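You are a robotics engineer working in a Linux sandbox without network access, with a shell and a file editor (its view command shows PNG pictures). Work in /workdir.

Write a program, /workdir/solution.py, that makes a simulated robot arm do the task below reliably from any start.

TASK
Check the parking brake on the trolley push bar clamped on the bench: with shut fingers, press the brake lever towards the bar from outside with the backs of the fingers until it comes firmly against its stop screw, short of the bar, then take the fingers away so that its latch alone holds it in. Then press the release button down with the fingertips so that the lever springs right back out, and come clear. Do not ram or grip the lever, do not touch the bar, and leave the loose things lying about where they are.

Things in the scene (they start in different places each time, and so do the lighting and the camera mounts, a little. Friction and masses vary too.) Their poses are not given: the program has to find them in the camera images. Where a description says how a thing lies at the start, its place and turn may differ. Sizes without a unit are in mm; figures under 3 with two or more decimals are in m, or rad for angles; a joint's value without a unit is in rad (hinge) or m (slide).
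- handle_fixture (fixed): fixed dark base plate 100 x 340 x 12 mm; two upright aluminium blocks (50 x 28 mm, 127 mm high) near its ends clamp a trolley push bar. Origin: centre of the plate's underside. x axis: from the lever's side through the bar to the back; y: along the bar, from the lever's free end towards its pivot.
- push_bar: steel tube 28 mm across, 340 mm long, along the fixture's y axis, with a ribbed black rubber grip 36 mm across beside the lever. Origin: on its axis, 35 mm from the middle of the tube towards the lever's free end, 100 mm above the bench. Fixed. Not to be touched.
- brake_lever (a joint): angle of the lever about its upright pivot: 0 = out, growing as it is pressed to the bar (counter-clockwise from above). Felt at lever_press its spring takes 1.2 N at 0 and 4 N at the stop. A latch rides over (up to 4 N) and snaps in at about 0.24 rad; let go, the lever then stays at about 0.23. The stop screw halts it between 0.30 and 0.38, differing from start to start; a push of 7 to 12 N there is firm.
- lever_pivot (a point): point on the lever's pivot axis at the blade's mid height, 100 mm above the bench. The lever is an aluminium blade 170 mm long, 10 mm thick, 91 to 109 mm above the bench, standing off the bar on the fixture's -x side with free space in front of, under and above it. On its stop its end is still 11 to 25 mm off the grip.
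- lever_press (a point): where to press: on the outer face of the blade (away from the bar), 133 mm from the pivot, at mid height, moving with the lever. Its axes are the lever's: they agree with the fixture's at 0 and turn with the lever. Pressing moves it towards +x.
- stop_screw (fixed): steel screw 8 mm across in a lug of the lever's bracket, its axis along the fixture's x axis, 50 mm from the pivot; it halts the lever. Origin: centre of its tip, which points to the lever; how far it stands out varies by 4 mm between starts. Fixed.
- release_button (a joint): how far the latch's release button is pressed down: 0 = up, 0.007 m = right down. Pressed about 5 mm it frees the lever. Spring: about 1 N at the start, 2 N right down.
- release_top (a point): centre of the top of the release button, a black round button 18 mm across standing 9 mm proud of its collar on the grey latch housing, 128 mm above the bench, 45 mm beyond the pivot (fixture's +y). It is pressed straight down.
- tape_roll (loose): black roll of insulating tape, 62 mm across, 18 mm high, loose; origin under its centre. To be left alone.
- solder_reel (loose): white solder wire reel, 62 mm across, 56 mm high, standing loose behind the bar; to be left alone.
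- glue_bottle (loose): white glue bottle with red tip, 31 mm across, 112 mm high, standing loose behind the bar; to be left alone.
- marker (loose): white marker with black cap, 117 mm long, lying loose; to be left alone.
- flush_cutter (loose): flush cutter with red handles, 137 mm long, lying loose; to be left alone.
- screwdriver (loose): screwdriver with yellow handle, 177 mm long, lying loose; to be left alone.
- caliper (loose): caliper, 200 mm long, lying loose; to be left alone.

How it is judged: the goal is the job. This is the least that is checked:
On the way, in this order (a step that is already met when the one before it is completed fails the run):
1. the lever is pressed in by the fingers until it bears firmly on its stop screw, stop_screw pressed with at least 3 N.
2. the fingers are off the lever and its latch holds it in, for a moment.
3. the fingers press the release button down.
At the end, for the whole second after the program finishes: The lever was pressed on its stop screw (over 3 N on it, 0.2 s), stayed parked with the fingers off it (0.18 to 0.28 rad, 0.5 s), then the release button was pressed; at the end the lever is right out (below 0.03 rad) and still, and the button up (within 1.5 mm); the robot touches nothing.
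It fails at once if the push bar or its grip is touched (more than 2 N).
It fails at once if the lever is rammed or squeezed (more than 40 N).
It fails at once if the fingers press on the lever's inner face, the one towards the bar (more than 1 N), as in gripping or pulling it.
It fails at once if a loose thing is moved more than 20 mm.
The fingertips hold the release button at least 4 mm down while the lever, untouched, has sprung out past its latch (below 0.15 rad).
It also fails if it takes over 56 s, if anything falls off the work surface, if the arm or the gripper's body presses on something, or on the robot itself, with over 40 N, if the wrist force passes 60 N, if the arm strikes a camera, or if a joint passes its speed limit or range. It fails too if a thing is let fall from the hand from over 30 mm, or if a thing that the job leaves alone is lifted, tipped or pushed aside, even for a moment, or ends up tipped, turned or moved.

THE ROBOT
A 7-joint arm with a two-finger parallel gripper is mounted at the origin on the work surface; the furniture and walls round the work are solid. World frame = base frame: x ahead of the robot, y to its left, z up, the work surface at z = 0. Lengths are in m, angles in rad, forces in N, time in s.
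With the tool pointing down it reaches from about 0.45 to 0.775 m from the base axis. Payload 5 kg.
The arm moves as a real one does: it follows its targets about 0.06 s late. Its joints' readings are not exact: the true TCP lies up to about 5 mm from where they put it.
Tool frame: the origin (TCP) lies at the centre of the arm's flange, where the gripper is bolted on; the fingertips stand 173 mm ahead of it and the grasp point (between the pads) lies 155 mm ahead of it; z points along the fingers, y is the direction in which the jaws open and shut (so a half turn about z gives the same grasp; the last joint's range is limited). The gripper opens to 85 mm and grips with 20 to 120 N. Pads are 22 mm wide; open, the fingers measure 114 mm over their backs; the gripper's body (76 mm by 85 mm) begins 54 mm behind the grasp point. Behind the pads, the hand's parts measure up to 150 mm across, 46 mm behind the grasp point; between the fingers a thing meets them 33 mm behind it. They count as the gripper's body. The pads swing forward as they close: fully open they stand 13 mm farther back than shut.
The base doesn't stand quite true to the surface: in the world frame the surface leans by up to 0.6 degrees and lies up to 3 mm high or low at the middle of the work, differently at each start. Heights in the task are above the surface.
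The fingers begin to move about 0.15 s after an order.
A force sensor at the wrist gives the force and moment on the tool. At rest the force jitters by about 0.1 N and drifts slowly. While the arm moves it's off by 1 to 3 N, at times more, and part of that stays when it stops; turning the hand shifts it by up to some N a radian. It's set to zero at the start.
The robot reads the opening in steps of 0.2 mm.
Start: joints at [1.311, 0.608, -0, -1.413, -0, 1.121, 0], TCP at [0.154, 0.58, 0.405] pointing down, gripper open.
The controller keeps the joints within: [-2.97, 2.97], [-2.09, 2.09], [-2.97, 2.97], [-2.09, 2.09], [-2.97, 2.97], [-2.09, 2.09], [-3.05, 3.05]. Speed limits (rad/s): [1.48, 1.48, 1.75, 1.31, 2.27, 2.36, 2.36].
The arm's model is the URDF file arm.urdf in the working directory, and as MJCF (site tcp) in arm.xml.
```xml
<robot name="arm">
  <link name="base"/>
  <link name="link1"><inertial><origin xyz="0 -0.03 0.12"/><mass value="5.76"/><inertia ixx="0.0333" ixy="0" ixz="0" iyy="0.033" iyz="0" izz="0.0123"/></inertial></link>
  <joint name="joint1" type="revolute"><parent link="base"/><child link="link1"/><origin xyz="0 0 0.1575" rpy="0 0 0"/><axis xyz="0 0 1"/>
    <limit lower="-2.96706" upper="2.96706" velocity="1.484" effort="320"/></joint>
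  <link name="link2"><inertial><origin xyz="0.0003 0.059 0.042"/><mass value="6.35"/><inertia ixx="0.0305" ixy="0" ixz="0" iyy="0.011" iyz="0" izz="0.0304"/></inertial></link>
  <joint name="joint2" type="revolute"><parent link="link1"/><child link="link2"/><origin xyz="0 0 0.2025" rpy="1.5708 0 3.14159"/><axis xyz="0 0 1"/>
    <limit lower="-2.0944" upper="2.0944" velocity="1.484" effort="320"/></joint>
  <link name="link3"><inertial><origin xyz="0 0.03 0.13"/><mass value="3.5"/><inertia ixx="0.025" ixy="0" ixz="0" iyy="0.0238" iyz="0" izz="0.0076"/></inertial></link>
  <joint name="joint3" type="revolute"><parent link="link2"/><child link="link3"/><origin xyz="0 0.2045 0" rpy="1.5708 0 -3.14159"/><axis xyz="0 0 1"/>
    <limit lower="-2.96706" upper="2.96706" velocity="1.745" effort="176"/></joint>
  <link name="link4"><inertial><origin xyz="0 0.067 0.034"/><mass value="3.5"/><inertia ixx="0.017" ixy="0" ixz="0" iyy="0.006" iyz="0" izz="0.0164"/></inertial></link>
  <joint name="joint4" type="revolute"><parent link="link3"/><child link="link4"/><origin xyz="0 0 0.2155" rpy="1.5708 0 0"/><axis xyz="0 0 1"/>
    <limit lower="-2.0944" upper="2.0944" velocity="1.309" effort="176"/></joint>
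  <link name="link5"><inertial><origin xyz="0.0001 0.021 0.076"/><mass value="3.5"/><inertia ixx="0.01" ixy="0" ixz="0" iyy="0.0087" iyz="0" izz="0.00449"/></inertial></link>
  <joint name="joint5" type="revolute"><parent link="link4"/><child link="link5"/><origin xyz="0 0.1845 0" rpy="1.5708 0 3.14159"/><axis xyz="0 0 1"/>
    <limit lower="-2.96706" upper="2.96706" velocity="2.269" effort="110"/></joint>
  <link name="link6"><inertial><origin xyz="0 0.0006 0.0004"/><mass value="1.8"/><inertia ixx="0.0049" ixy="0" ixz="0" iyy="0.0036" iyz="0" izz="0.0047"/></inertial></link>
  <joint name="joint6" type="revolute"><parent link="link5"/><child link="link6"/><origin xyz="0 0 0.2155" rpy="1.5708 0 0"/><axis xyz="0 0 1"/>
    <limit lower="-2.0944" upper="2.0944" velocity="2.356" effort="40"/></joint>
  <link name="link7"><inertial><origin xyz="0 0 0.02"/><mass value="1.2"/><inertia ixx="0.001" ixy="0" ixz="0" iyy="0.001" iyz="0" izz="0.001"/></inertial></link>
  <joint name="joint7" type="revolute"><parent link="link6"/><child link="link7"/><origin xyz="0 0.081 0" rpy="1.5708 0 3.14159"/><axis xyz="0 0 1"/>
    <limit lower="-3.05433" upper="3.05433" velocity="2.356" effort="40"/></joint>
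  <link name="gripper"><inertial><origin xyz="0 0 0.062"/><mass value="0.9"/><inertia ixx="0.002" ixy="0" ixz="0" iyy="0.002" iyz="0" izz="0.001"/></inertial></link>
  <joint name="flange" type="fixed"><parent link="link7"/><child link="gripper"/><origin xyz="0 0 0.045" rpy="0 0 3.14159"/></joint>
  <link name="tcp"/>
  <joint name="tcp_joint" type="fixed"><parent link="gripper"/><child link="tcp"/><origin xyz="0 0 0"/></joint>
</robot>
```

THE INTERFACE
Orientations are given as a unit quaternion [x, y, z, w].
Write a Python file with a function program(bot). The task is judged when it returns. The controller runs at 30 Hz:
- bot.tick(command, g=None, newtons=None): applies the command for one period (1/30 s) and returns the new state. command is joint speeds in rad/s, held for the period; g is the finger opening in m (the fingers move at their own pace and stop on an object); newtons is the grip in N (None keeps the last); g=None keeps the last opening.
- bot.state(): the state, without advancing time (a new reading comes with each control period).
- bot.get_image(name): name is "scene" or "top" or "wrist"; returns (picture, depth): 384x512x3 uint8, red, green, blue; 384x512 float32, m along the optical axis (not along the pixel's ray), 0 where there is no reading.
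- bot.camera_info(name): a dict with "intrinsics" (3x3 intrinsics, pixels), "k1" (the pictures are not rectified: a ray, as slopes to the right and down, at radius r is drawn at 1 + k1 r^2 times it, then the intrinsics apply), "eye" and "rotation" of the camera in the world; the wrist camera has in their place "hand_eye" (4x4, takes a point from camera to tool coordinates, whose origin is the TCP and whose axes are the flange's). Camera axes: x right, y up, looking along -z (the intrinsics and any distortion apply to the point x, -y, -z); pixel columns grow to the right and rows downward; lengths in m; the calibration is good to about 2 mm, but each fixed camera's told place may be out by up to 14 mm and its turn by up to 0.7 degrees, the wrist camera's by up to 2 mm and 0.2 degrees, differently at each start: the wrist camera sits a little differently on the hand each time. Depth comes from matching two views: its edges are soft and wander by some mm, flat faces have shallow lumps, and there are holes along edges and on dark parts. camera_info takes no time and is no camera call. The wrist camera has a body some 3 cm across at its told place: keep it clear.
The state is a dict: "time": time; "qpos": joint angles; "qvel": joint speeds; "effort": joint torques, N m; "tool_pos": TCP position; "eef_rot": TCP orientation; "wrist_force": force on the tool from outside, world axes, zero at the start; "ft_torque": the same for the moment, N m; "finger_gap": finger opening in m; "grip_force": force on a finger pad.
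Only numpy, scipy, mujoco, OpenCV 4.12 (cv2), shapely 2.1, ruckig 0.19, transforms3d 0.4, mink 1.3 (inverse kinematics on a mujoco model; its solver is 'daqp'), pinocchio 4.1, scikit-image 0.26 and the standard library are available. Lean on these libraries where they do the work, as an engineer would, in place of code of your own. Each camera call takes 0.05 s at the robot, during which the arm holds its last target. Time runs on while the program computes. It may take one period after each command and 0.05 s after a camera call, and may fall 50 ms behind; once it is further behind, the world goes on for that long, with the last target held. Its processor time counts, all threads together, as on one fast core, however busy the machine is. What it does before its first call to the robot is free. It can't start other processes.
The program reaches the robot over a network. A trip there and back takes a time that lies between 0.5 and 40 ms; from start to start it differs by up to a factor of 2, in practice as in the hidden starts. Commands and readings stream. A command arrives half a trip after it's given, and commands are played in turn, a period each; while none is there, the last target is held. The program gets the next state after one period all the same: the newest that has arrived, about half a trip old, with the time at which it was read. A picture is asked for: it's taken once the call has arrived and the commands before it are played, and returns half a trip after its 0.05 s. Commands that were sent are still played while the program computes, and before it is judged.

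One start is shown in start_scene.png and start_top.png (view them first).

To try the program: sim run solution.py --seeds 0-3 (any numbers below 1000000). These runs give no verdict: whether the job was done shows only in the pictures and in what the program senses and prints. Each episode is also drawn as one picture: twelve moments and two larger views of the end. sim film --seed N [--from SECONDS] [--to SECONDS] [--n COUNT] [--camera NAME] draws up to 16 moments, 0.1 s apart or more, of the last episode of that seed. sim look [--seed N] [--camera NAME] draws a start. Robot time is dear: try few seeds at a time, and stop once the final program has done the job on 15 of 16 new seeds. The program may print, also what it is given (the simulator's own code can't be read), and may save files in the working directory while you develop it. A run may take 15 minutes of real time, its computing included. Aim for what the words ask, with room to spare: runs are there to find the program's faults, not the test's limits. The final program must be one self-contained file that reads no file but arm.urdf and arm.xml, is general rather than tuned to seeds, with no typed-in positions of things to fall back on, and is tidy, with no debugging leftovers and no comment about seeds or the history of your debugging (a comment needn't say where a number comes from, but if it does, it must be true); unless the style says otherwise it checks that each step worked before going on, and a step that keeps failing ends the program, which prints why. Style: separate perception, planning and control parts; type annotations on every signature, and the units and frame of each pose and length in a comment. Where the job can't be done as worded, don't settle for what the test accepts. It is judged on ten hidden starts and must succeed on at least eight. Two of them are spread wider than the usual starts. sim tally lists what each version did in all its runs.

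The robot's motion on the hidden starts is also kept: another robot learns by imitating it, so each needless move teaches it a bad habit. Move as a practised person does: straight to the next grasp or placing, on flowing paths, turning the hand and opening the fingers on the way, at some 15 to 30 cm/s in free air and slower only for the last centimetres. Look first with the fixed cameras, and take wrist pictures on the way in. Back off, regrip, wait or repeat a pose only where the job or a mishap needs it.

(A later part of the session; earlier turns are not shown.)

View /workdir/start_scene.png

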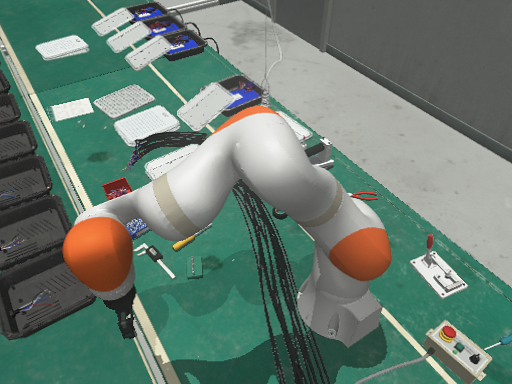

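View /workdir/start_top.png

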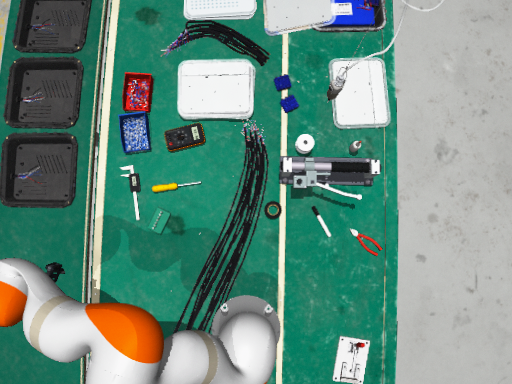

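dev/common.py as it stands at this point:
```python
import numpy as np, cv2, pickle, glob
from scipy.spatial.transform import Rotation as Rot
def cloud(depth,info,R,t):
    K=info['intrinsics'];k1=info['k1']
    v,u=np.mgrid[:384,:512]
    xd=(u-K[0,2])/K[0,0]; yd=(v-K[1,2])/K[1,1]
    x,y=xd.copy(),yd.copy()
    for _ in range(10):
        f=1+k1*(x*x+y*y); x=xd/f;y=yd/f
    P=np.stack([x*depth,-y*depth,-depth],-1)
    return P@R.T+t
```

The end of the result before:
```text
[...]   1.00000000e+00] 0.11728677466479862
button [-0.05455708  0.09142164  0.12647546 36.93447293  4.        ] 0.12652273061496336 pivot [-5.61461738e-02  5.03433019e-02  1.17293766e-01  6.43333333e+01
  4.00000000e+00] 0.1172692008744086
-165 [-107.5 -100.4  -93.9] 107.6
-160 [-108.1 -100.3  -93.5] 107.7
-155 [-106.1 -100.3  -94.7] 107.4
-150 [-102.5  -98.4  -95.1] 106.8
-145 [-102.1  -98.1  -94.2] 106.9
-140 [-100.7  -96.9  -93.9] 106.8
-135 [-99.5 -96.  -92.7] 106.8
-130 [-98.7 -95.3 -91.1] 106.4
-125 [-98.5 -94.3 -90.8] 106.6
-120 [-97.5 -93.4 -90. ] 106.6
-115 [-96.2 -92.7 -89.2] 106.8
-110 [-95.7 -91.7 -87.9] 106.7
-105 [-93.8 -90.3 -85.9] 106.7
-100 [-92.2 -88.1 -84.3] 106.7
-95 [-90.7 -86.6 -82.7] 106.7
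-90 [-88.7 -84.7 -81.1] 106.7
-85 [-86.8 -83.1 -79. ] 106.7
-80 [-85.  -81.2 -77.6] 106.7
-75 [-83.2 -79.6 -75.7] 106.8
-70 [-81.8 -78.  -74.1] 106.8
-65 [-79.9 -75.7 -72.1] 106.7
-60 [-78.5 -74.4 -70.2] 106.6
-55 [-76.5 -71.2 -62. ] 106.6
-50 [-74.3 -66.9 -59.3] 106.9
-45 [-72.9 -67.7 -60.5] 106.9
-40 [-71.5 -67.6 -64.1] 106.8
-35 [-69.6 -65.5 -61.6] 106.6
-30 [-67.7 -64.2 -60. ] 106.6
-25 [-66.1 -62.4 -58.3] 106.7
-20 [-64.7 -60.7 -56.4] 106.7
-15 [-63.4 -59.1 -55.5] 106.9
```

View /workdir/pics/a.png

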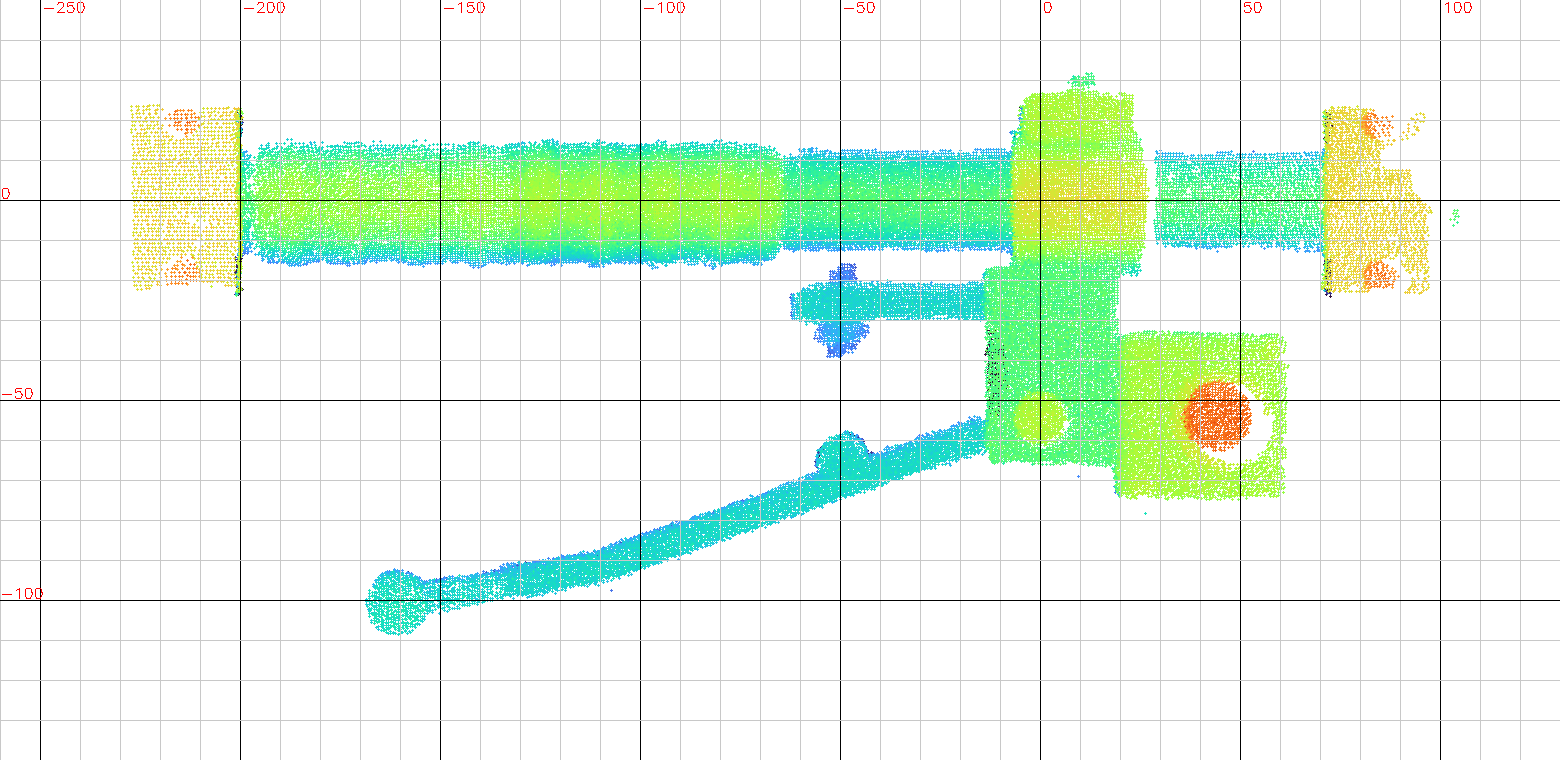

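```bash
cd /workdir; cat > dev/v4.py <<'E'
from common import *
d=pickle.load(open('data/survey.pkl','rb'))
(im,dep),info,st=d['w'][4]; T=info['hand_eye']
P=cloud(dep,info,T[:3,:3],T[:3,3]); m=(dep>0)&(P[...,2]<0.19)&(np.hypot(*np.gradient(dep))<0.004)
Q=P[m]*1000
for z in range(110,178,4):
    q=Q[np.abs(Q[:,2]-z)<2]
    if len(q): print(z,len(q),'y',np.round(np.percentile(q[:,1],[1,99]),1),'x',np.round(np.percentile(q[:,0],[1,50,99]),1))
print(st['finger_gap'],[ (round(s['time'],2),round(s['finger_gap'],4)) for q,s in d['log'][:60:5]])
cv2.imwrite('pics/a.png',cv2.resize(im[200:384,120:330,::-1]*1.0*2,None,fx=4,fy=4).clip(0,255).astype(np.uint8))
for q,s in d['log'][::8]: print(round(s['time'],2),np.round(s['wrist_force'],2),np.round(np.abs(s['qvel']).max(),2))
A=np.load('data/merged.npy')*1000
def zz(n,x0,x1,y0,y1):
    q=A[(A[:,0]>x0)&(A[:,0]<x1)&(A[:,1]>y0)&(A[:,1]<y1)];print(n,np.round(np.percentile(q[:,2],[10,50,90])+2.4,1))
zz('housing',-72,-36,22,32);zz('bracket',-45,-22,-10,16);zz('lug',-28,-23,-58,-18);zz('ring',-2,2,-4,22);zz('ear',17,25,0,20);zz('block',-12,12,-225,-204);zz('block2',-12,12,74,90);zz('pivot',-58,-51,-3,3);zz('button',-59,-49,40,50);zz('blade',-90,-84,-100,-90);zz('grip',-2,2,-190,-70);zz('tube',-2,2,-60,-10);zz('collar',-58,-50,32,34.5)
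E
python dev/v4.py
```

View /workdir/pics/a.png

```text
110 1391 y [-42.9  39.8] x [-9.4 11.  14.9]
114 2319 y [-39.4  36.1] x [-9.2  7.5 12.4]
118 2018 y [-36.3  33.1] x [-9.4 10.8 13. ]
122 1165 y [-32.6  30.8] x [-8.8 11.2 13.3]
126 805 y [-26.2  22.7] x [-7.3 11.1 13.4]
130 298 y [-20.  17.] x [-5.7 11.2 13.2]
134 400 y [-7.3  4.7] x [-10.1   7.   11.2]
138 157 y [-8.   4.9] x [ 9.2 10.4 11.1]
142 208 y [-13.6  10.5] x [ 6.2 10.2 11.3]
146 239 y [-14.   10.9] x [ 5.9 10.  11.3]
150 209 y [-13.7  10.5] x [ 6.  10.1 11.2]
154 217 y [-14.   10.9] x [ 5.9 10.  11.1]
158 178 y [-13.8  10.9] x [ 5.9 10.  11.1]
162 127 y [-13.1  10. ] x [ 5.8 10.3 11. ]
166 45 y [-6.9  4.1] x [ 9.8 10.4 10.9]
0.0 [(0.09, 0.0853), (0.26, 0.0819), (0.42, 0.059), (0.59, 0.0335), (0.76, 0.0071), (0.93, 0.0), (1.09, 0.0), (1.26, 0.0), (1.43, 0.0), (1.59, 0.0), (1.76, 0.0), (1.93, 0.0)]
0.09 [ 0.03 -0.05  0.  ] 0.0
0.36 [-0.32  0.33 -0.04] 0.04
0.62 [-0.65  1.01 -0.16] 0.14
0.89 [-0.68  0.21  0.13] 0.29
1.16 [-1.75 -0.31 -1.71] 0.44
1.43 [ 2.39  1.69 -0.97] 0.57
1.69 [-0.68  0.09 -0.34] 0.67
1.96 [ 0.05  0.89 -0.55] 0.73
2.23 [ 2.85  1.62 -0.69] 0.74
2.49 [ 0.53  1.06 -0.14] 0.7
2.76 [-1.61 -0.4   2.49] 0.6
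3.02 [-0.6  -0.76 -0.12] 0.47
3.29 [-0.46  1.15 -0.86] 0.32
3.56 [-1.6   0.38 -0.58] 0.18
3.83 [-0.92  0.8  -0.47] 0.06
4.09 [-1.02  1.17 -0.11] 0.0
4.43 [-0.97  1.15 -0.07] 0.0
4.7 [-0.72 -0.1  -0.02] 0.09
4.97 [-1.17 -0.56  0.65] 0.22
5.23 [-0.29  2.46 -0.78] 0.2
5.5 [-0.86  0.98 -0.4 ] 0.06
5.77 [-1.21  0.96  0.03] 0.0
6.1 [-1.15  1.43  0.16] 0.02
6.37 [-1.26  1.65 -0.67] 0.17
6.63 [-0.49  0.57  0.32] 0.24
6.9 [-0.8   0.29 -0.54] 0.14
7.17 [-1.12  0.74 -0.06] 0.0
7.5 [-1.1   0.87  0.06] 0.0
7.77 [-0.84  0.91  0.75] 0.07
8.03 [-1.62  2.08 -0.  ] 0.17
8.3 [-1.47  1.4   0.77] 0.16
8.57 [-0.97  0.55 -0.13] 0.04
8.83 [-1.06  1.03  0.16] 0.0
9.18 [-0.95  0.97 -0.14] 0.02
9.44 [-1.27  0.93  0.07] 0.21
9.71 [-0.64  1.18  0.47] 0.36
9.97 [-1.17  1.08 -0.2 ] 0.35
10.24 [-0.73  0.9   1.44] 0.19
10.51 [-0.4   1.04  0.43] 0.01
10.78 [-0.69  1.13 -0.  ] 0.0
housing [116.5 117.4 118.3]
bracket [112.8 113.7 114.6]
lug [108.1 109.  109.9]
ring [119.9 120.8 121.8]
ear [117.1 117.8 118.7]
block [120.9 121.9 122.9]
block2 [121.2 121.9 122.7]
pivot [117.  118.  118.8]
button [127.5 128.4 129.3]
blade [108.1 109.2 110.1]
grip [115.8 116.8 117.9]
tube [112.6 113.5 114.4]
collar [116.9 118.3 119.8]
```

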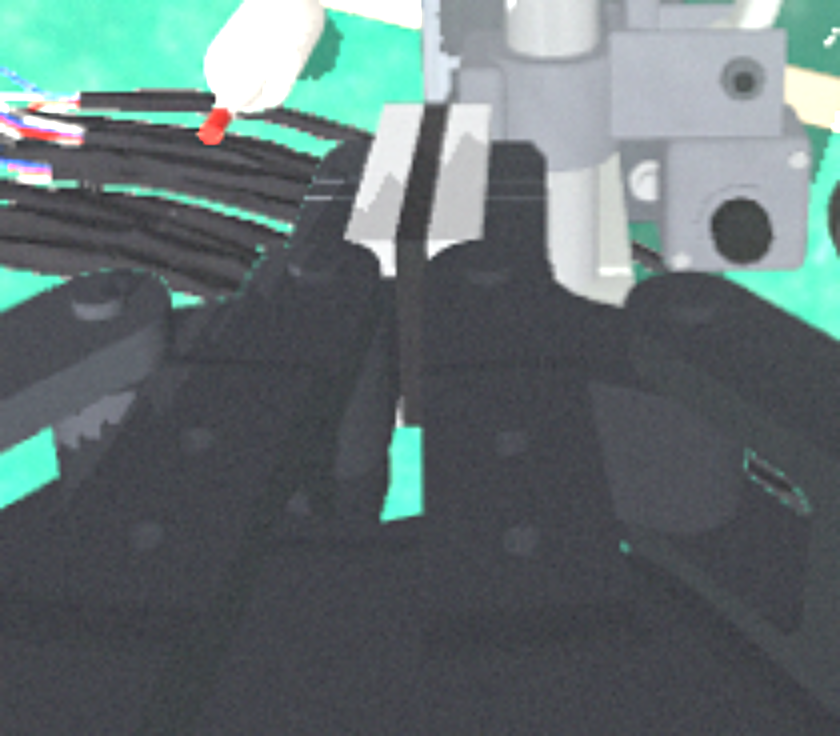

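```bash
cd /workdir; cat > solution.py <<'E'
"""Check a trolley's parking brake: press the lever to its stop, let it latch, release it.

Units are m, rad, N and s throughout.

Frames
  world    the robot's base frame, z up.
  fixture  origin on the lever's pivot axis at bench level; x from the lever through the bar,
           y along the bar from the lever's free end to the pivot, z up.
  lever    the fixture frame turned about its z axis by the lever's angle.

A hand pose is [x, y, z, yaw]: the middle of the shut fingertips (m) and the heading of the
tool's x axis (rad), with the fingers pointing straight down.
"""

from dataclasses import dataclass
from typing import Any, Callable

import cv2
import mink
import mujoco
import numpy as np
import ruckig
from scipy.interpolate import BPoly
from scipy.optimize import least_squares
from scipy.spatial.transform import Rotation

Array = np.ndarray

PERIOD = 1 / 30  # s, of the controller
ATTEMPTS = 3     # tries at a step before the program gives up


class StepFailed(Exception):
    """A step of the job did not work; the message says why."""


def turn(angle: float) -> Array:
    """3x3 rotation by `angle` (rad) about z."""
    c, s = np.cos(angle), np.sin(angle)
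    return np.array([[c, -s, 0.0], [s, c, 0.0], [0.0, 0.0, 1.0]])


def wrap(angle: float) -> float:
    """The same angle (rad) within -pi..pi."""
    return (angle + np.pi) % (2 * np.pi) - np.pi


# ======================================================================================
# Shape of the fixture
# ======================================================================================

# Fixed parts, m in the fixture frame.
BAR_AXIS = (0.054, 0.100)                    # x, z
BUTTON_TOP = np.array([0.0, 0.045, 0.128])
TUBES = (                                    # about the bar's axis: radius, y from, y to
    (0.014, -0.235, 0.105),                  # steel tube
    (0.0175, -0.196, -0.064),                # rubber grip
    (0.021, -0.007, 0.027),                  # the bracket's clamp ring
)
BOXES = (                                    # lowest corner, highest corner
    ((0.029, -0.229, 0.0), (0.079, -0.201, 0.122)),      # clamp block at the free end
    ((0.029, 0.071, 0.0), (0.079, 0.099, 0.122)),        # clamp block at the pivot end
    ((0.068, -0.005, 0.082), (0.082, 0.024, 0.118)),     # ear of the clamp ring
    ((-0.013, -0.014, 0.086), (0.040, 0.020, 0.114)),    # bracket
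    ((0.023, -0.063, 0.091), (0.034, -0.014, 0.109)),    # lug of the stop screw
    ((-0.021, 0.019, 0.080), (0.021, 0.062, 0.1175)),    # latch housing
)
POSTS = (                                    # upright: x, y, radius, z from, z to
    (0.0, 0.0, 0.0065, 0.100, 0.118),        # pivot bolt
    (0.0, 0.045, 0.009, 0.100, 0.128),       # release button
)

# The lever, m in the lever frame.
BLADE_LINE = np.array([[0.0, 0.0], [-0.0375, -0.110], [-0.046, -0.161]])  # pivot, bend, end
BLADE_HALF_THICKNESS = 0.005
BLADE_Z = (0.091, 0.109)
BLADE_KNOBS = ((-0.0105, -0.0495, 0.0065), (-0.046, -0.161, 0.009))       # x, y, radius
PRESS_POINT = np.array([-0.045, -0.125, 0.100])
PRESS_HEADING = -0.17                        # rad, of the blade's inward normal at PRESS_POINT
PRESS_RADIUS = 0.133                         # m, from the pivot

# Lever angles, rad.
STOP_RANGE = (0.30, 0.38)
PARKED_RANGE = (0.18, 0.28)
OUT_BELOW = 0.03


@dataclass(frozen=True)
class Fixture:
    """Pose of the fixture frame in the world."""

    origin: Array  # m
    yaw: float     # rad

    def to_world(self, points: Array) -> Array:
        """Points (m) from the fixture frame to the world."""
        return points @ turn(self.yaw).T + self.origin

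    def from_world(self, points: Array) -> Array:
        """Points (m) from the world to the fixture frame."""
        return (points - self.origin) @ turn(self.yaw)


def extruded(section: Array, along: Array, low: float, high: float) -> Array:
    """Signed distance (m) to a prism, from that to its cross-section and the place along it."""
    ends = np.maximum(low - along, along - high)
    outside = np.hypot(np.maximum(section, 0), np.maximum(ends, 0))
    return outside + np.minimum(np.maximum(section, ends), 0)


def body_distance(points: Array) -> Array:
    """Signed distance (m) from Nx3 points (m, fixture frame) to the fixed parts."""
    x, y, z = np.ascontiguousarray(points.T)
    off_axis = np.hypot(x - BAR_AXIS[0], z - BAR_AXIS[1])
    parts = [extruded(off_axis - radius, y, y0, y1) for radius, y0, y1 in TUBES]
    parts += [extruded(np.hypot(x - px, y - py) - radius, z, z0, z1)
              for px, py, radius, z0, z1 in POSTS]
    parts += [extruded(extruded(np.maximum(x0 - x, x - x1), y, y0, y1), z, z0, z1)
              for (x0, y0, z0), (x1, y1, z1) in BOXES]
    return np.min(parts, axis=0)


def lever_distance(points: Array, angle: float) -> Array:
    """Signed distance (m) from Nx3 points (m, fixture frame) to the lever at `angle` (rad)."""
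    local = points @ turn(angle)
    plan = local[:, :2]
    parts = [np.hypot(*(plan - (x, y)).T) - radius for x, y, radius in BLADE_KNOBS]
    for start, span in zip(BLADE_LINE, np.diff(BLADE_LINE, axis=0)):
        share = np.clip((plan - start) @ span / (span @ span), 0, 1)
        parts.append(np.hypot(*(plan - start - np.outer(share, span)).T) - BLADE_HALF_THICKNESS)
    return extruded(np.min(parts, axis=0), local[:, 2], *BLADE_Z)


# ======================================================================================
# Perception
# ======================================================================================

PART_HEIGHTS = (0.085, 0.145)  # m above the bench: the band in which the fixture's top lies
WORK_RING = (0.25, 1.0)        # m from the base axis: where the fixture is searched for
CELL = 0.005                   # m, of the plan views
PLAN_CELLS = 50                # from the middle of a template to its edge


class Camera:
    """A depth camera that gives point clouds in the world frame."""

    def __init__(self, bot: Any, name: str, stride: int) -> None:
        """Only every `stride`-th row and column of a picture is used."""
        self.bot, self.name, self.stride = bot, name, stride
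        self.info = bot.camera_info(name)
        rows, columns = np.mgrid[0:384:stride, 0:512:stride]
        pixels = np.stack([columns, rows], axis=-1).reshape(-1, 1, 2).astype(float)
        distortion = np.array([self.info["k1"], 0.0, 0.0, 0.0])
        slopes = cv2.undistortPoints(pixels, self.info["intrinsics"], distortion)[:, 0]
        # Each pixel's point at 1 m depth, camera frame.
        self.rays = np.c_[slopes[:, 0], -slopes[:, 1], -np.ones(len(slopes))]

    def pose(self) -> tuple[Array, Array]:
        """The camera's rotation (3x3) and place (m) in the world."""
        if "hand_eye" not in self.info:
            return Rotation.from_quat(self.info["rotation"]).as_matrix(), self.info["eye"]
        state, mount = self.bot.state(), self.info["hand_eye"]
        tool = Rotation.from_quat(state["eef_rot"]).as_matrix()
        return tool @ mount[:3, :3], tool @ mount[:3, 3] + state["tool_pos"]

    def cloud(self) -> Array:
        """Take a picture: Nx3 points (m, world), without holes and smeared edges."""
        _, depth = self.bot.get_image(self.name)
        rotation, eye = self.pose()
        relief = cv2.morphologyEx(depth, cv2.MORPH_GRADIENT, np.ones((3, 3), np.uint8))
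        depth, relief = (a[::self.stride, ::self.stride].ravel() for a in (depth, relief))
        sound = (depth > 0) & (relief < 0.03 * depth)
        return (self.rays[sound] * depth[sound, None]) @ rotation.T + eye


def thinned(points: Array, count: int) -> Array:
    """At most about `count` of the points, evenly picked."""
    return points[::max(1, round(len(points) / count))]


def plan_template() -> Array:
    """The fixed parts seen from above, fixture frame: 1 on them, -1 in the free space round."""
    ticks = np.arange(-PLAN_CELLS, PLAN_CELLS + 1) * CELL
    x, y = np.meshgrid(ticks, ticks)
    points = np.c_[x.ravel(), y.ravel(), np.full(x.size, BAR_AXIS[1])]
    distance = body_distance(points)
    free = (distance > CELL) & (distance < 0.04) & (lever_distance(points, 0.0) > 2 * CELL)
    return ((distance < 0).astype(np.float32) - free).reshape(x.shape)


TEMPLATE = plan_template()


def raised_points(cloud: Array) -> tuple[Array, float]:
    """The points (m, world) at the height of the fixture's top, and the bench's z under them."""
    reach = np.hypot(cloud[:, 0], cloud[:, 1])
    cloud = cloud[(reach > WORK_RING[0]) & (reach < WORK_RING[1])]
    bench = thinned(cloud[np.abs(cloud[:, 2]) < 0.04], 2000)
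    if len(bench) < 100:
        raise StepFailed("the bench is not in view")
    for tolerance in (0.015, 0.008, 0.005):
        design = np.c_[bench[:, :2], np.ones(len(bench))]
        plane = np.linalg.lstsq(design, bench[:, 2], rcond=None)[0]
        misfit = design @ plane - bench[:, 2]
        bench = bench[np.abs(misfit - np.median(misfit)) < tolerance]
    level = cloud[:, :2] @ plane[:2] + plane[2]
    height = cloud[:, 2] - level
    raised = (height > PART_HEIGHTS[0]) & (height < PART_HEIGHTS[1])
    if raised.sum() < 100:
        raise StepFailed("nothing as tall as the fixture is in view")
    return cloud[raised], float(np.median(level[raised]))


def match_plan(points: Array, yaws: Array) -> tuple[Array, float, float]:
    """Best match of the template to points (m, world) among `yaws` (rad).

    Returns the fixture's x, y (m, world), its yaw, and the share of the template found.
    """
    corner = points[:, :2].min(axis=0) - 0.05
    cells = np.rint((points[:, :2] - corner) / CELL).astype(int)
    plan = np.zeros(cells.max(axis=0)[::-1] + 10, np.float32)
    plan[cells[:, 1], cells[:, 0]] = 1
    matches = []
    for yaw in yaws:
        warp = cv2.getRotationMatrix2D((PLAN_CELLS, PLAN_CELLS), -np.degrees(yaw), 1.0)
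        kernel = cv2.warpAffine(TEMPLATE, warp, TEMPLATE.shape)
        _, score, _, cell = cv2.minMaxLoc(
            cv2.filter2D(plan, -1, kernel, borderType=cv2.BORDER_CONSTANT))
        matches.append((score, cell, yaw))
    score, cell, yaw = max(matches)
    return corner + CELL * np.array(cell), float(yaw), score / np.sum(TEMPLATE > 0)


def locate_fixture(cloud: Array, yaws: Array, noise: float) -> Fixture:
    """Find the fixture in a cloud (m, world) whose depth is good to `noise` (m).

    A match in plan view at each of `yaws` (rad) starts a fit of its shape to the points.
    """
    points, bench_z = raised_points(cloud)
    place, yaw, found = match_plan(points, yaws)
    if found < 0.25:
        raise StepFailed(f"only {found:.0%} of the fixture's outline was found")
    start = Fixture(np.r_[place, bench_z], yaw)
    points = thinned(points, 4000)
    points = thinned(points[body_distance(start.from_world(points)) < 0.015], 1200)
    fit = least_squares(
        lambda p: body_distance(Fixture(p[:3], p[3]).from_world(points)),
        np.r_[start.origin, yaw], x_scale=[1, 1, 1, 10], loss="soft_l1", f_scale=noise,
        ftol=1e-3, max_nfev=15)
    agreeing = np.mean(np.abs(fit.fun) < 2 * noise)
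    if agreeing < 0.7:
        raise StepFailed(f"only {agreeing:.0%} of the points agree with the fixture's shape")
    return Fixture(fit.x[:3], float(fit.x[3]))


def lever_angle(cloud: Array, fixture: Fixture) -> float:
    """The lever's angle (rad), from the top of its blade in a cloud (m, world)."""
    points = fixture.from_world(cloud)
    x, y, z = points.T
    points = thinned(points[(np.abs(z - BLADE_Z[1]) < 0.005) & (y < -0.025) & (y > -0.18)
                            & (x > -0.07) & (x < 0.014)], 400)
    points[:, 2] = np.mean(BLADE_Z)
    angles = np.arange(-0.1, 0.45, 0.005)
    depths = np.array([np.maximum(-lever_distance(points, angle), 0) for angle in angles])
    best = np.argmax(depths.sum(axis=1))
    if np.count_nonzero(depths[best]) < max(20, len(points) / 2):
        raise StepFailed("the lever's blade was not seen")
    return float(angles[best])


# ======================================================================================
# Planning
# ======================================================================================

FREE_SPEED = 0.28      # m/s, in free air
SWEEP_SPEED = 0.04     # m/s, when meeting and pushing the lever or the button
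EASE_SPEED = 0.06      # m/s, while the lever follows the fingers back to its latch
CREEP_SPEED = 0.006    # m/s, when feeling for a hard stop
ACCELERATION = 0.7     # m/s^2
JERK = 5.0             # m/s^3
TURN_LENGTH = 0.1      # m of path that one rad of the hand's yaw counts as

FINGER_BACK = 0.0145   # m, from the middle of the shut fingers to their backs
FINGER_OVERLAP = 0.020  # m, of the fingertips below the blade's mid height
CLEAR_ANGLE = -0.07    # rad, lever angle at which the fingers stand clear of the free lever
FEEL_ANGLE = STOP_RANGE[0] - 0.025   # rad, lever angle from which the stop is felt for
LET_GO_ANGLE = PARKED_RANGE[0]       # rad, at which the fingers are off the parked lever
LOOK_HEIGHT = 0.10     # m, of the fingertips above the button for a view of the whole brake
HOVER_HEIGHT = 0.012   # m, of the fingertips above the button before pressing it
BUTTON_TRAVEL = 0.007  # m

UP = np.array([0.0, 0.0, 1.0, 0.0])  # upward shift of a hand pose
SAMPLES = np.linspace(0, 1, 200)


def hand_pose(fixture: Fixture, tip: Array, heading: float) -> Array:
    """World hand pose with the fingertips at `tip` (m, fixture frame).

    The fingers' backs face along `heading` (rad, fixture frame), and the wrist camera is on the
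    side of the lever's free end. Whole turns are counted from the fixture's bearing, which keeps
    the last joint in its range.
    """
    bearing = np.arctan2(fixture.origin[1], fixture.origin[0])
    yaw = bearing + wrap(fixture.yaw - np.pi / 2 - bearing) + heading
    return np.r_[fixture.to_world(tip), yaw]


def over_button(fixture: Fixture, height: float) -> Array:
    """World hand pose with the fingertips `height` (m) above the button's top."""
    return hand_pose(fixture, BUTTON_TOP, 0.0) + height * UP


def on_lever(fixture: Fixture, angle: float) -> Array:
    """World hand pose with the fingers' backs flat on the lever at `angle` (rad)."""
    tip = PRESS_POINT - turn(PRESS_HEADING) @ (FINGER_BACK, 0.0, FINGER_OVERLAP)
    return hand_pose(fixture, turn(angle) @ tip, angle + PRESS_HEADING)


def press_direction(fixture: Fixture, angle: float) -> Array:
    """Unit vector (world) into the blade's outer face with the lever at `angle` (rad)."""
    return turn(fixture.yaw + angle + PRESS_HEADING)[:, 0]


def curve(*controls: Array) -> Array:
    """Path of world hand poses along the Bezier curve with these control poses."""
    return BPoly(np.array(controls)[:, None], [0, 1])(SAMPLES)


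def swing_path(start: Array, goal: Array) -> Array:
    """Path between two world hand poses that swings round the robot's base."""
    ends = [(np.hypot(x, y), np.arctan2(y, x), z, yaw) for x, y, z, yaw in (start, goal)]
    reach, bearing, z, yaw = np.linspace(*ends, len(SAMPLES)).T
    return np.c_[reach * np.cos(bearing), reach * np.sin(bearing), z, yaw]


def lever_arc(fixture: Fixture, start: float, end: float) -> Array:
    """Path of world hand poses that goes with the lever between two angles (rad)."""
    return np.array([on_lever(fixture, angle) for angle in np.linspace(start, end, 20)])


def path_to_lever(fixture: Fixture, start: Array) -> Array:
    """From a world hand pose above the brake, down outside the lever and in towards it."""
    goal = on_lever(fixture, CLEAR_ANGLE)
    outside = goal - np.r_[0.02 * press_direction(fixture, CLEAR_ANGLE), 0.0]
    return curve(start, outside + 0.09 * UP, outside, goal)


def path_to_button(fixture: Fixture) -> Array:
    """From just off the parked lever, out, up and over the bracket to just above the button."""
    start, goal = on_lever(fixture, LET_GO_ANGLE), over_button(fixture, HOVER_HEIGHT)
    outside = start - np.r_[0.02 * press_direction(fixture, LET_GO_ANGLE), 0.0]
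    return curve(start, outside, outside + 0.09 * UP, goal + 0.045 * UP, goal)


def timed(path: Array, speed: float, entry: float, leave: float) -> Array:
    """A path's hand poses, one per period, at up to `speed` from `entry` to `leave` (m/s)."""
    steps = np.linalg.norm(np.diff(path, axis=0) * (1, 1, 1, TURN_LENGTH), axis=1)
    lengths = np.r_[0.0, np.cumsum(steps)]
    move = ruckig.InputParameter(1)
    move.current_position, move.target_position = [0.0], [lengths[-1]]
    move.current_velocity, move.target_velocity = [entry], [leave]
    move.max_velocity, move.max_acceleration, move.max_jerk = [speed], [ACCELERATION], [JERK]
    profile = ruckig.Trajectory(1)
    ruckig.Ruckig(1).calculate(move, profile)
    times = np.linspace(0, profile.duration, max(1, round(profile.duration / PERIOD)) + 1)[1:]
    along = [profile.at_time(time)[0][0] for time in times]
    return np.column_stack([np.interp(along, lengths, column) for column in path.T])


# ======================================================================================
# Control
# ======================================================================================

FINGER_LENGTH = 0.173  # m, from the TCP to the shut fingertips
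GRIP = 100.0           # N, with which the fingers are kept shut
JOINT_SPEEDS = 0.8 * np.array([1.48, 1.48, 1.75, 1.31, 2.27, 2.36, 2.36])  # rad/s
BUMP_FORCE = 18.0      # N, at which a planned move is broken off
MODEL = mujoco.MjModel.from_xml_path("arm.xml")


class Arm:
    """Moves the hand through world hand poses, with the fingers shut, and feels for forces."""

    def __init__(self, bot: Any) -> None:
        self.bot = bot
        self.state = bot.state()
        self.joints = mink.Configuration(MODEL, np.array(self.state["qpos"]))
        self.reach = mink.FrameTask("tcp", "site", position_cost=1.0, orientation_cost=0.2)
        self.elbow_up = mink.PostureTask(MODEL, cost=0.01 * np.array([0, 0, 1, 0, 1, 0, 0]))
        self.elbow_up.set_target(np.zeros(7))
        self.limits = [mink.ConfigurationLimit(MODEL, min_distance_from_limits=0.02)]
        tool = Rotation.from_quat(self.state["eef_rot"]).as_matrix()
        tip = self.state["tool_pos"] + FINGER_LENGTH * tool[:, 2]
        self.pose = np.r_[tip, np.arctan2(tool[1, 0], tool[0, 0])]  # last ordered, world
        self.speed = 0.0                                            # m/s, along the last path
        self.forces = [self.state["wrist_force"]]                   # N, world, one per period
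        self.force_zero = np.zeros(3)

    def step(self, pose: Array) -> None:
        """Go to a nearby world hand pose in one period."""
        rotation = mink.SO3.from_matrix(turn(pose[3]) @ np.diag([1.0, -1.0, -1.0]))
        self.reach.set_target(mink.SE3.from_rotation_and_translation(
            rotation, (pose + FINGER_LENGTH * UP)[:3]))
        before = self.joints.q
        for _ in range(2):
            self.joints.integrate_inplace(mink.solve_ik(
                self.joints, [self.reach, self.elbow_up], PERIOD, "daqp", damping=1e-8,
                limits=self.limits), PERIOD)
        speeds = (self.joints.q - before) / PERIOD
        speeds /= max(1.0, np.max(np.abs(speeds) / JOINT_SPEEDS))
        self.joints.update(before + speeds * PERIOD)
        self.pose = pose
        self.state = self.bot.tick(speeds, g=0.0, newtons=GRIP)
        self.forces.append(self.state["wrist_force"])

    def force(self) -> Array:
        """Force on the hand (N, world) since it was last zeroed."""
        return self.forces[-1] - self.force_zero

    def zero_force(self) -> None:
        """Take the latest readings as those of a free hand."""
        self.force_zero = np.mean(self.forces[-4:], axis=0)

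    def follow(self, path: Array, speed: float, leave: float = 0.0) -> None:
        """Run along a path of world hand poses at up to `speed`, ending at `leave` (m/s)."""
        for pose in timed(path, speed, self.speed, leave):
            self.step(pose)
            if np.linalg.norm(self.force()) > BUMP_FORCE:
                raise StepFailed(f"the hand met something at {np.round(self.pose[:3], 3)} m")
        self.speed = leave

    def press(self, pose_at: Callable[[float], Array], direction: Array, travel: float,
              firm: float, hold: float) -> float | None:
        """Creep on until the hand has pushed with about `firm` (N) for `hold` (s).

        `pose_at` gives the world hand pose after a distance (m), `direction` is that of the push
        (world). Returns the distance gone, or None if nothing firm is met within `travel` (m).
        """
        gone, held, self.speed = 0.0, 0.0, 0.0
        for _ in range(round((travel / CREEP_SPEED + hold + 3.0) / PERIOD)):
            lack = firm + self.force() @ direction
            held = held + PERIOD if abs(lack) < 0.2 * firm else 0.0
            if held >= hold:
                return gone
            gone += PERIOD * np.clip(0.001 * lack, -CREEP_SPEED, CREEP_SPEED)
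            if gone > travel:
                break
            self.step(pose_at(gone))
        return None


# ======================================================================================
# The job
# ======================================================================================

LEVER_FORCE = 9.5   # N, a firm push on the lever at its stop
BUTTON_FORCE = 6.0  # N, well over the button's spring


def retried(look: Callable[[], Any]) -> Any:
    """The result of a look, taken again if the picture was of no use."""
    for _ in range(ATTEMPTS - 1):
        try:
            return look()
        except StepFailed as failure:
            print(f"looking again: {failure}")
    return look()


def approach(arm: Arm, top: Camera, wrist: Camera) -> Fixture:
    """Find the fixture from above, swing over to it and place it exactly with the wrist camera."""
    all_round = np.radians(np.arange(-180, 180, 6))
    rough = retried(lambda: locate_fixture(top.cloud(), all_round, noise=0.004))
    arm.follow(swing_path(arm.pose, over_button(rough, LOOK_HEIGHT)), FREE_SPEED)
    near = rough.yaw + np.radians([-3, 0, 3])
    fixture = retried(lambda: locate_fixture(wrist.cloud(), near, noise=0.0015))
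    if arm.state["finger_gap"] > 0.002:
        raise StepFailed("the fingers did not shut")
    return fixture


def park_lever(arm: Arm, wrist: Camera, fixture: Fixture) -> None:
    """Press the lever firmly on its stop, let go, and see from above the button that it stays."""
    for _ in range(ATTEMPTS):
        arm.follow(path_to_lever(fixture, arm.pose), FREE_SPEED, leave=SWEEP_SPEED)
        arm.zero_force()
        arm.follow(lever_arc(fixture, CLEAR_ANGLE, FEEL_ANGLE), SWEEP_SPEED, leave=CREEP_SPEED)
        travel = (STOP_RANGE[1] + 0.06 - FEEL_ANGLE) * PRESS_RADIUS
        gone = arm.press(lambda s: on_lever(fixture, FEEL_ANGLE + s / PRESS_RADIUS),
                         press_direction(fixture, np.mean(STOP_RANGE)), travel, LEVER_FORCE, 0.5)
        reached = arm.pose[3] - on_lever(fixture, 0.0)[3]
        arm.follow(lever_arc(fixture, reached, LET_GO_ANGLE), EASE_SPEED, leave=EASE_SPEED)
        arm.follow(path_to_button(fixture), FREE_SPEED)
        angle = retried(lambda: lever_angle(wrist.cloud(), fixture))
        print(f"lever pressed to {reached:.3f} rad; let go, it stands at {angle:.3f} rad")
        if gone is not None and PARKED_RANGE[0] < angle < PARKED_RANGE[1]:
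            return
    raise StepFailed("the lever did not park")


def release_lever(arm: Arm, wrist: Camera, fixture: Fixture) -> None:
    """Press the button right down, come clear, and see that the lever has sprung out."""
    for _ in range(ATTEMPTS):
        arm.zero_force()
        start = over_button(fixture, -0.002)
        arm.follow(curve(arm.pose, start), SWEEP_SPEED, leave=CREEP_SPEED)
        gone = arm.press(lambda s: start - s * UP, -UP[:3], BUTTON_TRAVEL + 0.003,
                         BUTTON_FORCE, 0.4)
        arm.follow(curve(arm.pose, over_button(fixture, 0.06)), FREE_SPEED)
        angle = retried(lambda: lever_angle(wrist.cloud(), fixture))
        print(f"button pressed {gone}; the lever stands at {angle:.3f} rad")
        if angle < OUT_BELOW:
            return
    raise StepFailed("the lever did not spring out")


def program(bot: Any) -> None:
    """Do the brake check, or print why it could not be done."""
    top, wrist = Camera(bot, "top", stride=1), Camera(bot, "wrist", stride=2)
    arm = Arm(bot)
    try:
        fixture = approach(arm, top, wrist)
        park_lever(arm, wrist, fixture)
        release_lever(arm, wrist, fixture)
    except StepFailed as failure:
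        print(f"stopped: {failure}")
    else:
        print("brake checked")
E
cat > dev/off.py <<'E'
import sys,time; sys.path.insert(0,'.')
import pickle,numpy as np,cv2
cv2.setNumThreads(1)
import solution as S
d=pickle.load(open('data/survey.pkl','rb'))
class B:
    def __init__(s,img,info,st=None): s.i,s.f,s.s=img,info,st
    def camera_info(s,n): return s.f
    def get_image(s,n): return s.i
    def state(s): return s.s
t=time.process_time(); c=S.Camera(B(*d['top']),'top',1); t1=time.process_time()
cl=c.cloud(); f=S.locate_fixture(cl,np.radians(np.arange(-180,180,6)),0.004); print(f,t1-t,time.process_time()-t1)
print(S.match_plan(S.raised_points(cl)[0],np.radians(np.arange(-180,180,6))))
for w in d['w']:
    c=S.Camera(B(*w),'wrist',2); t=time.process_time(); cl=c.cloud()
    try:
        g=S.locate_fixture(cl,f.yaw+np.radians([-3,0,3]),0.0015); t1=time.process_time(); a=S.lever_angle(cl,g)
        print(np.round(g.origin*1000,1),round(g.yaw,4),round(a,3),round(t1-t,3),round(time.process_time()-t1,3),S.match_plan(S.raised_points(cl)[0],f.yaw+np.radians([-3,0,3])))
    except S.StepFailed as e: print(e)
# clearances
def fingers(p):
    pts=[(x,y,z) for x in(-.011,0,.011) for y in(-.0075,.0075) for z in (0,.01,.02,.03)]+[(x,y*s,z) for x in(-.007,.007) for s in (-1,1) for y,z in((.0145,.007),(.0145,.02),(.0145,.036),(.03,.048),(.045,.064),(.075,.064))]
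    return np.array(pts)@S.turn(p[3]).T+p[:3]
g=S.Fixture(np.array([.45,-.16,0]),0.2)
for n,path,a in [('down',S.path_to_lever(g,S.over_button(g,.1)),0),('down2',S.path_to_lever(g,S.over_button(g,.012)),0),('arc',S.lever_arc(g,0,.44),0),('btn',S.path_to_button(g),.24)]:
    print(n,[(round(S.body_distance(g.from_world(fingers(p))).min()*1000),round(S.lever_distance(g.from_world(fingers(p)),a).min()*1000)) for p in path[::max(1,len(path)//20)]])
    T=S.timed(path,.28,0.06*(n=='btn'),0.04*(n=='down')); print(len(T)/30,'acc',np.linalg.norm(np.diff(T[:,:3],2,axis=0),axis=1).max()*900)
E
OMP_NUM_THREADS=1 python dev/off.py
```

```text
Fixture(origin=array([ 0.43400477, -0.14522227, -0.00799742]), yaw=0.29457526976667364) 0.03232720900000008 0.20277503799999996
(array([ 0.43356374, -0.14295517]), 0.3141592653589793, np.float64(0.6334605414746544))
[ 446.9 -158.1    1.8] 0.2896 -0.01 0.035 0.015 (array([ 0.44642732, -0.15876785]), 0.29457526976667364, np.float64(0.6487465197772657))
[ 447.4 -158.2    1.7] 0.2907 0.005 0.038 0.014 (array([ 0.44716017, -0.15655394]), 0.29457526976667364, np.float64(0.5640706005184332))
[ 446.5 -158.5    1.6] 0.293 0.0 0.048 0.016 (array([ 0.4486086 , -0.16303483]), 0.29457526976667364, np.float64(0.5030196932603687))
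[ 454.5 -195.     1.8] 0.3091 -0.095 0.037 0.021 (array([ 0.45265208, -0.19217344]), 0.29457526976667364, np.float64(0.32434625816052226))
[ 446.2 -158.5    1.8] 0.287 0.01 0.037 0.015 (array([ 0.44797915, -0.16111587]), 0.29457526976667364, np.float64(0.7526401689708141))
down [(100, 123), (91, 110), (86, 101), (84, 92), (79, 83), (76, 73), (75, 64), (77, 56), (81, 48), (85, 41), (90, 35), (86, 29), (80, 25), (74, 21), (69, 20), (64, 19), (60, 18), (56, 16), (52, 14), (49, 11)]
1.3666666666666667 acc 0.8864799120951349
down2 [(12, 43), (16, 35), (29, 37), (34, 39), (39, 39), (47, 39), (56, 37), (66, 35), (74, 33), (82, 31), (83, 27), (79, 24), (75, 22), (71, 21), (67, 20), (63, 19), (59, 18), (56, 16), (52, 14), (49, 11)]
1.3333333333333333 acc 1.113641757756288
arc [(41, 0), (39, -3), (37, -4), (35, -3), (34, -5), (32, -3), (31, 0), (30, -1), (29, -5), (28, -4), (27, -4), (27, -4), (27, -3), (27, 0), (27, 3), (27, 6), (27, 9), (24, 13), (22, 16), (20, 19)]
0.8 acc 0.576705095880862
btn [(29, 7), (32, 11), (36, 14), (42, 16), (48, 17), (56, 18), (63, 20), (69, 25), (66, 29), (63, 34), (61, 39), (53, 44), (47, 48), (46, 51), (44, 53), (43, 53), (35, 52), (30, 51), (26, 50), (19, 47)]
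1.2666666666666666 acc 1.0634352279763193
```

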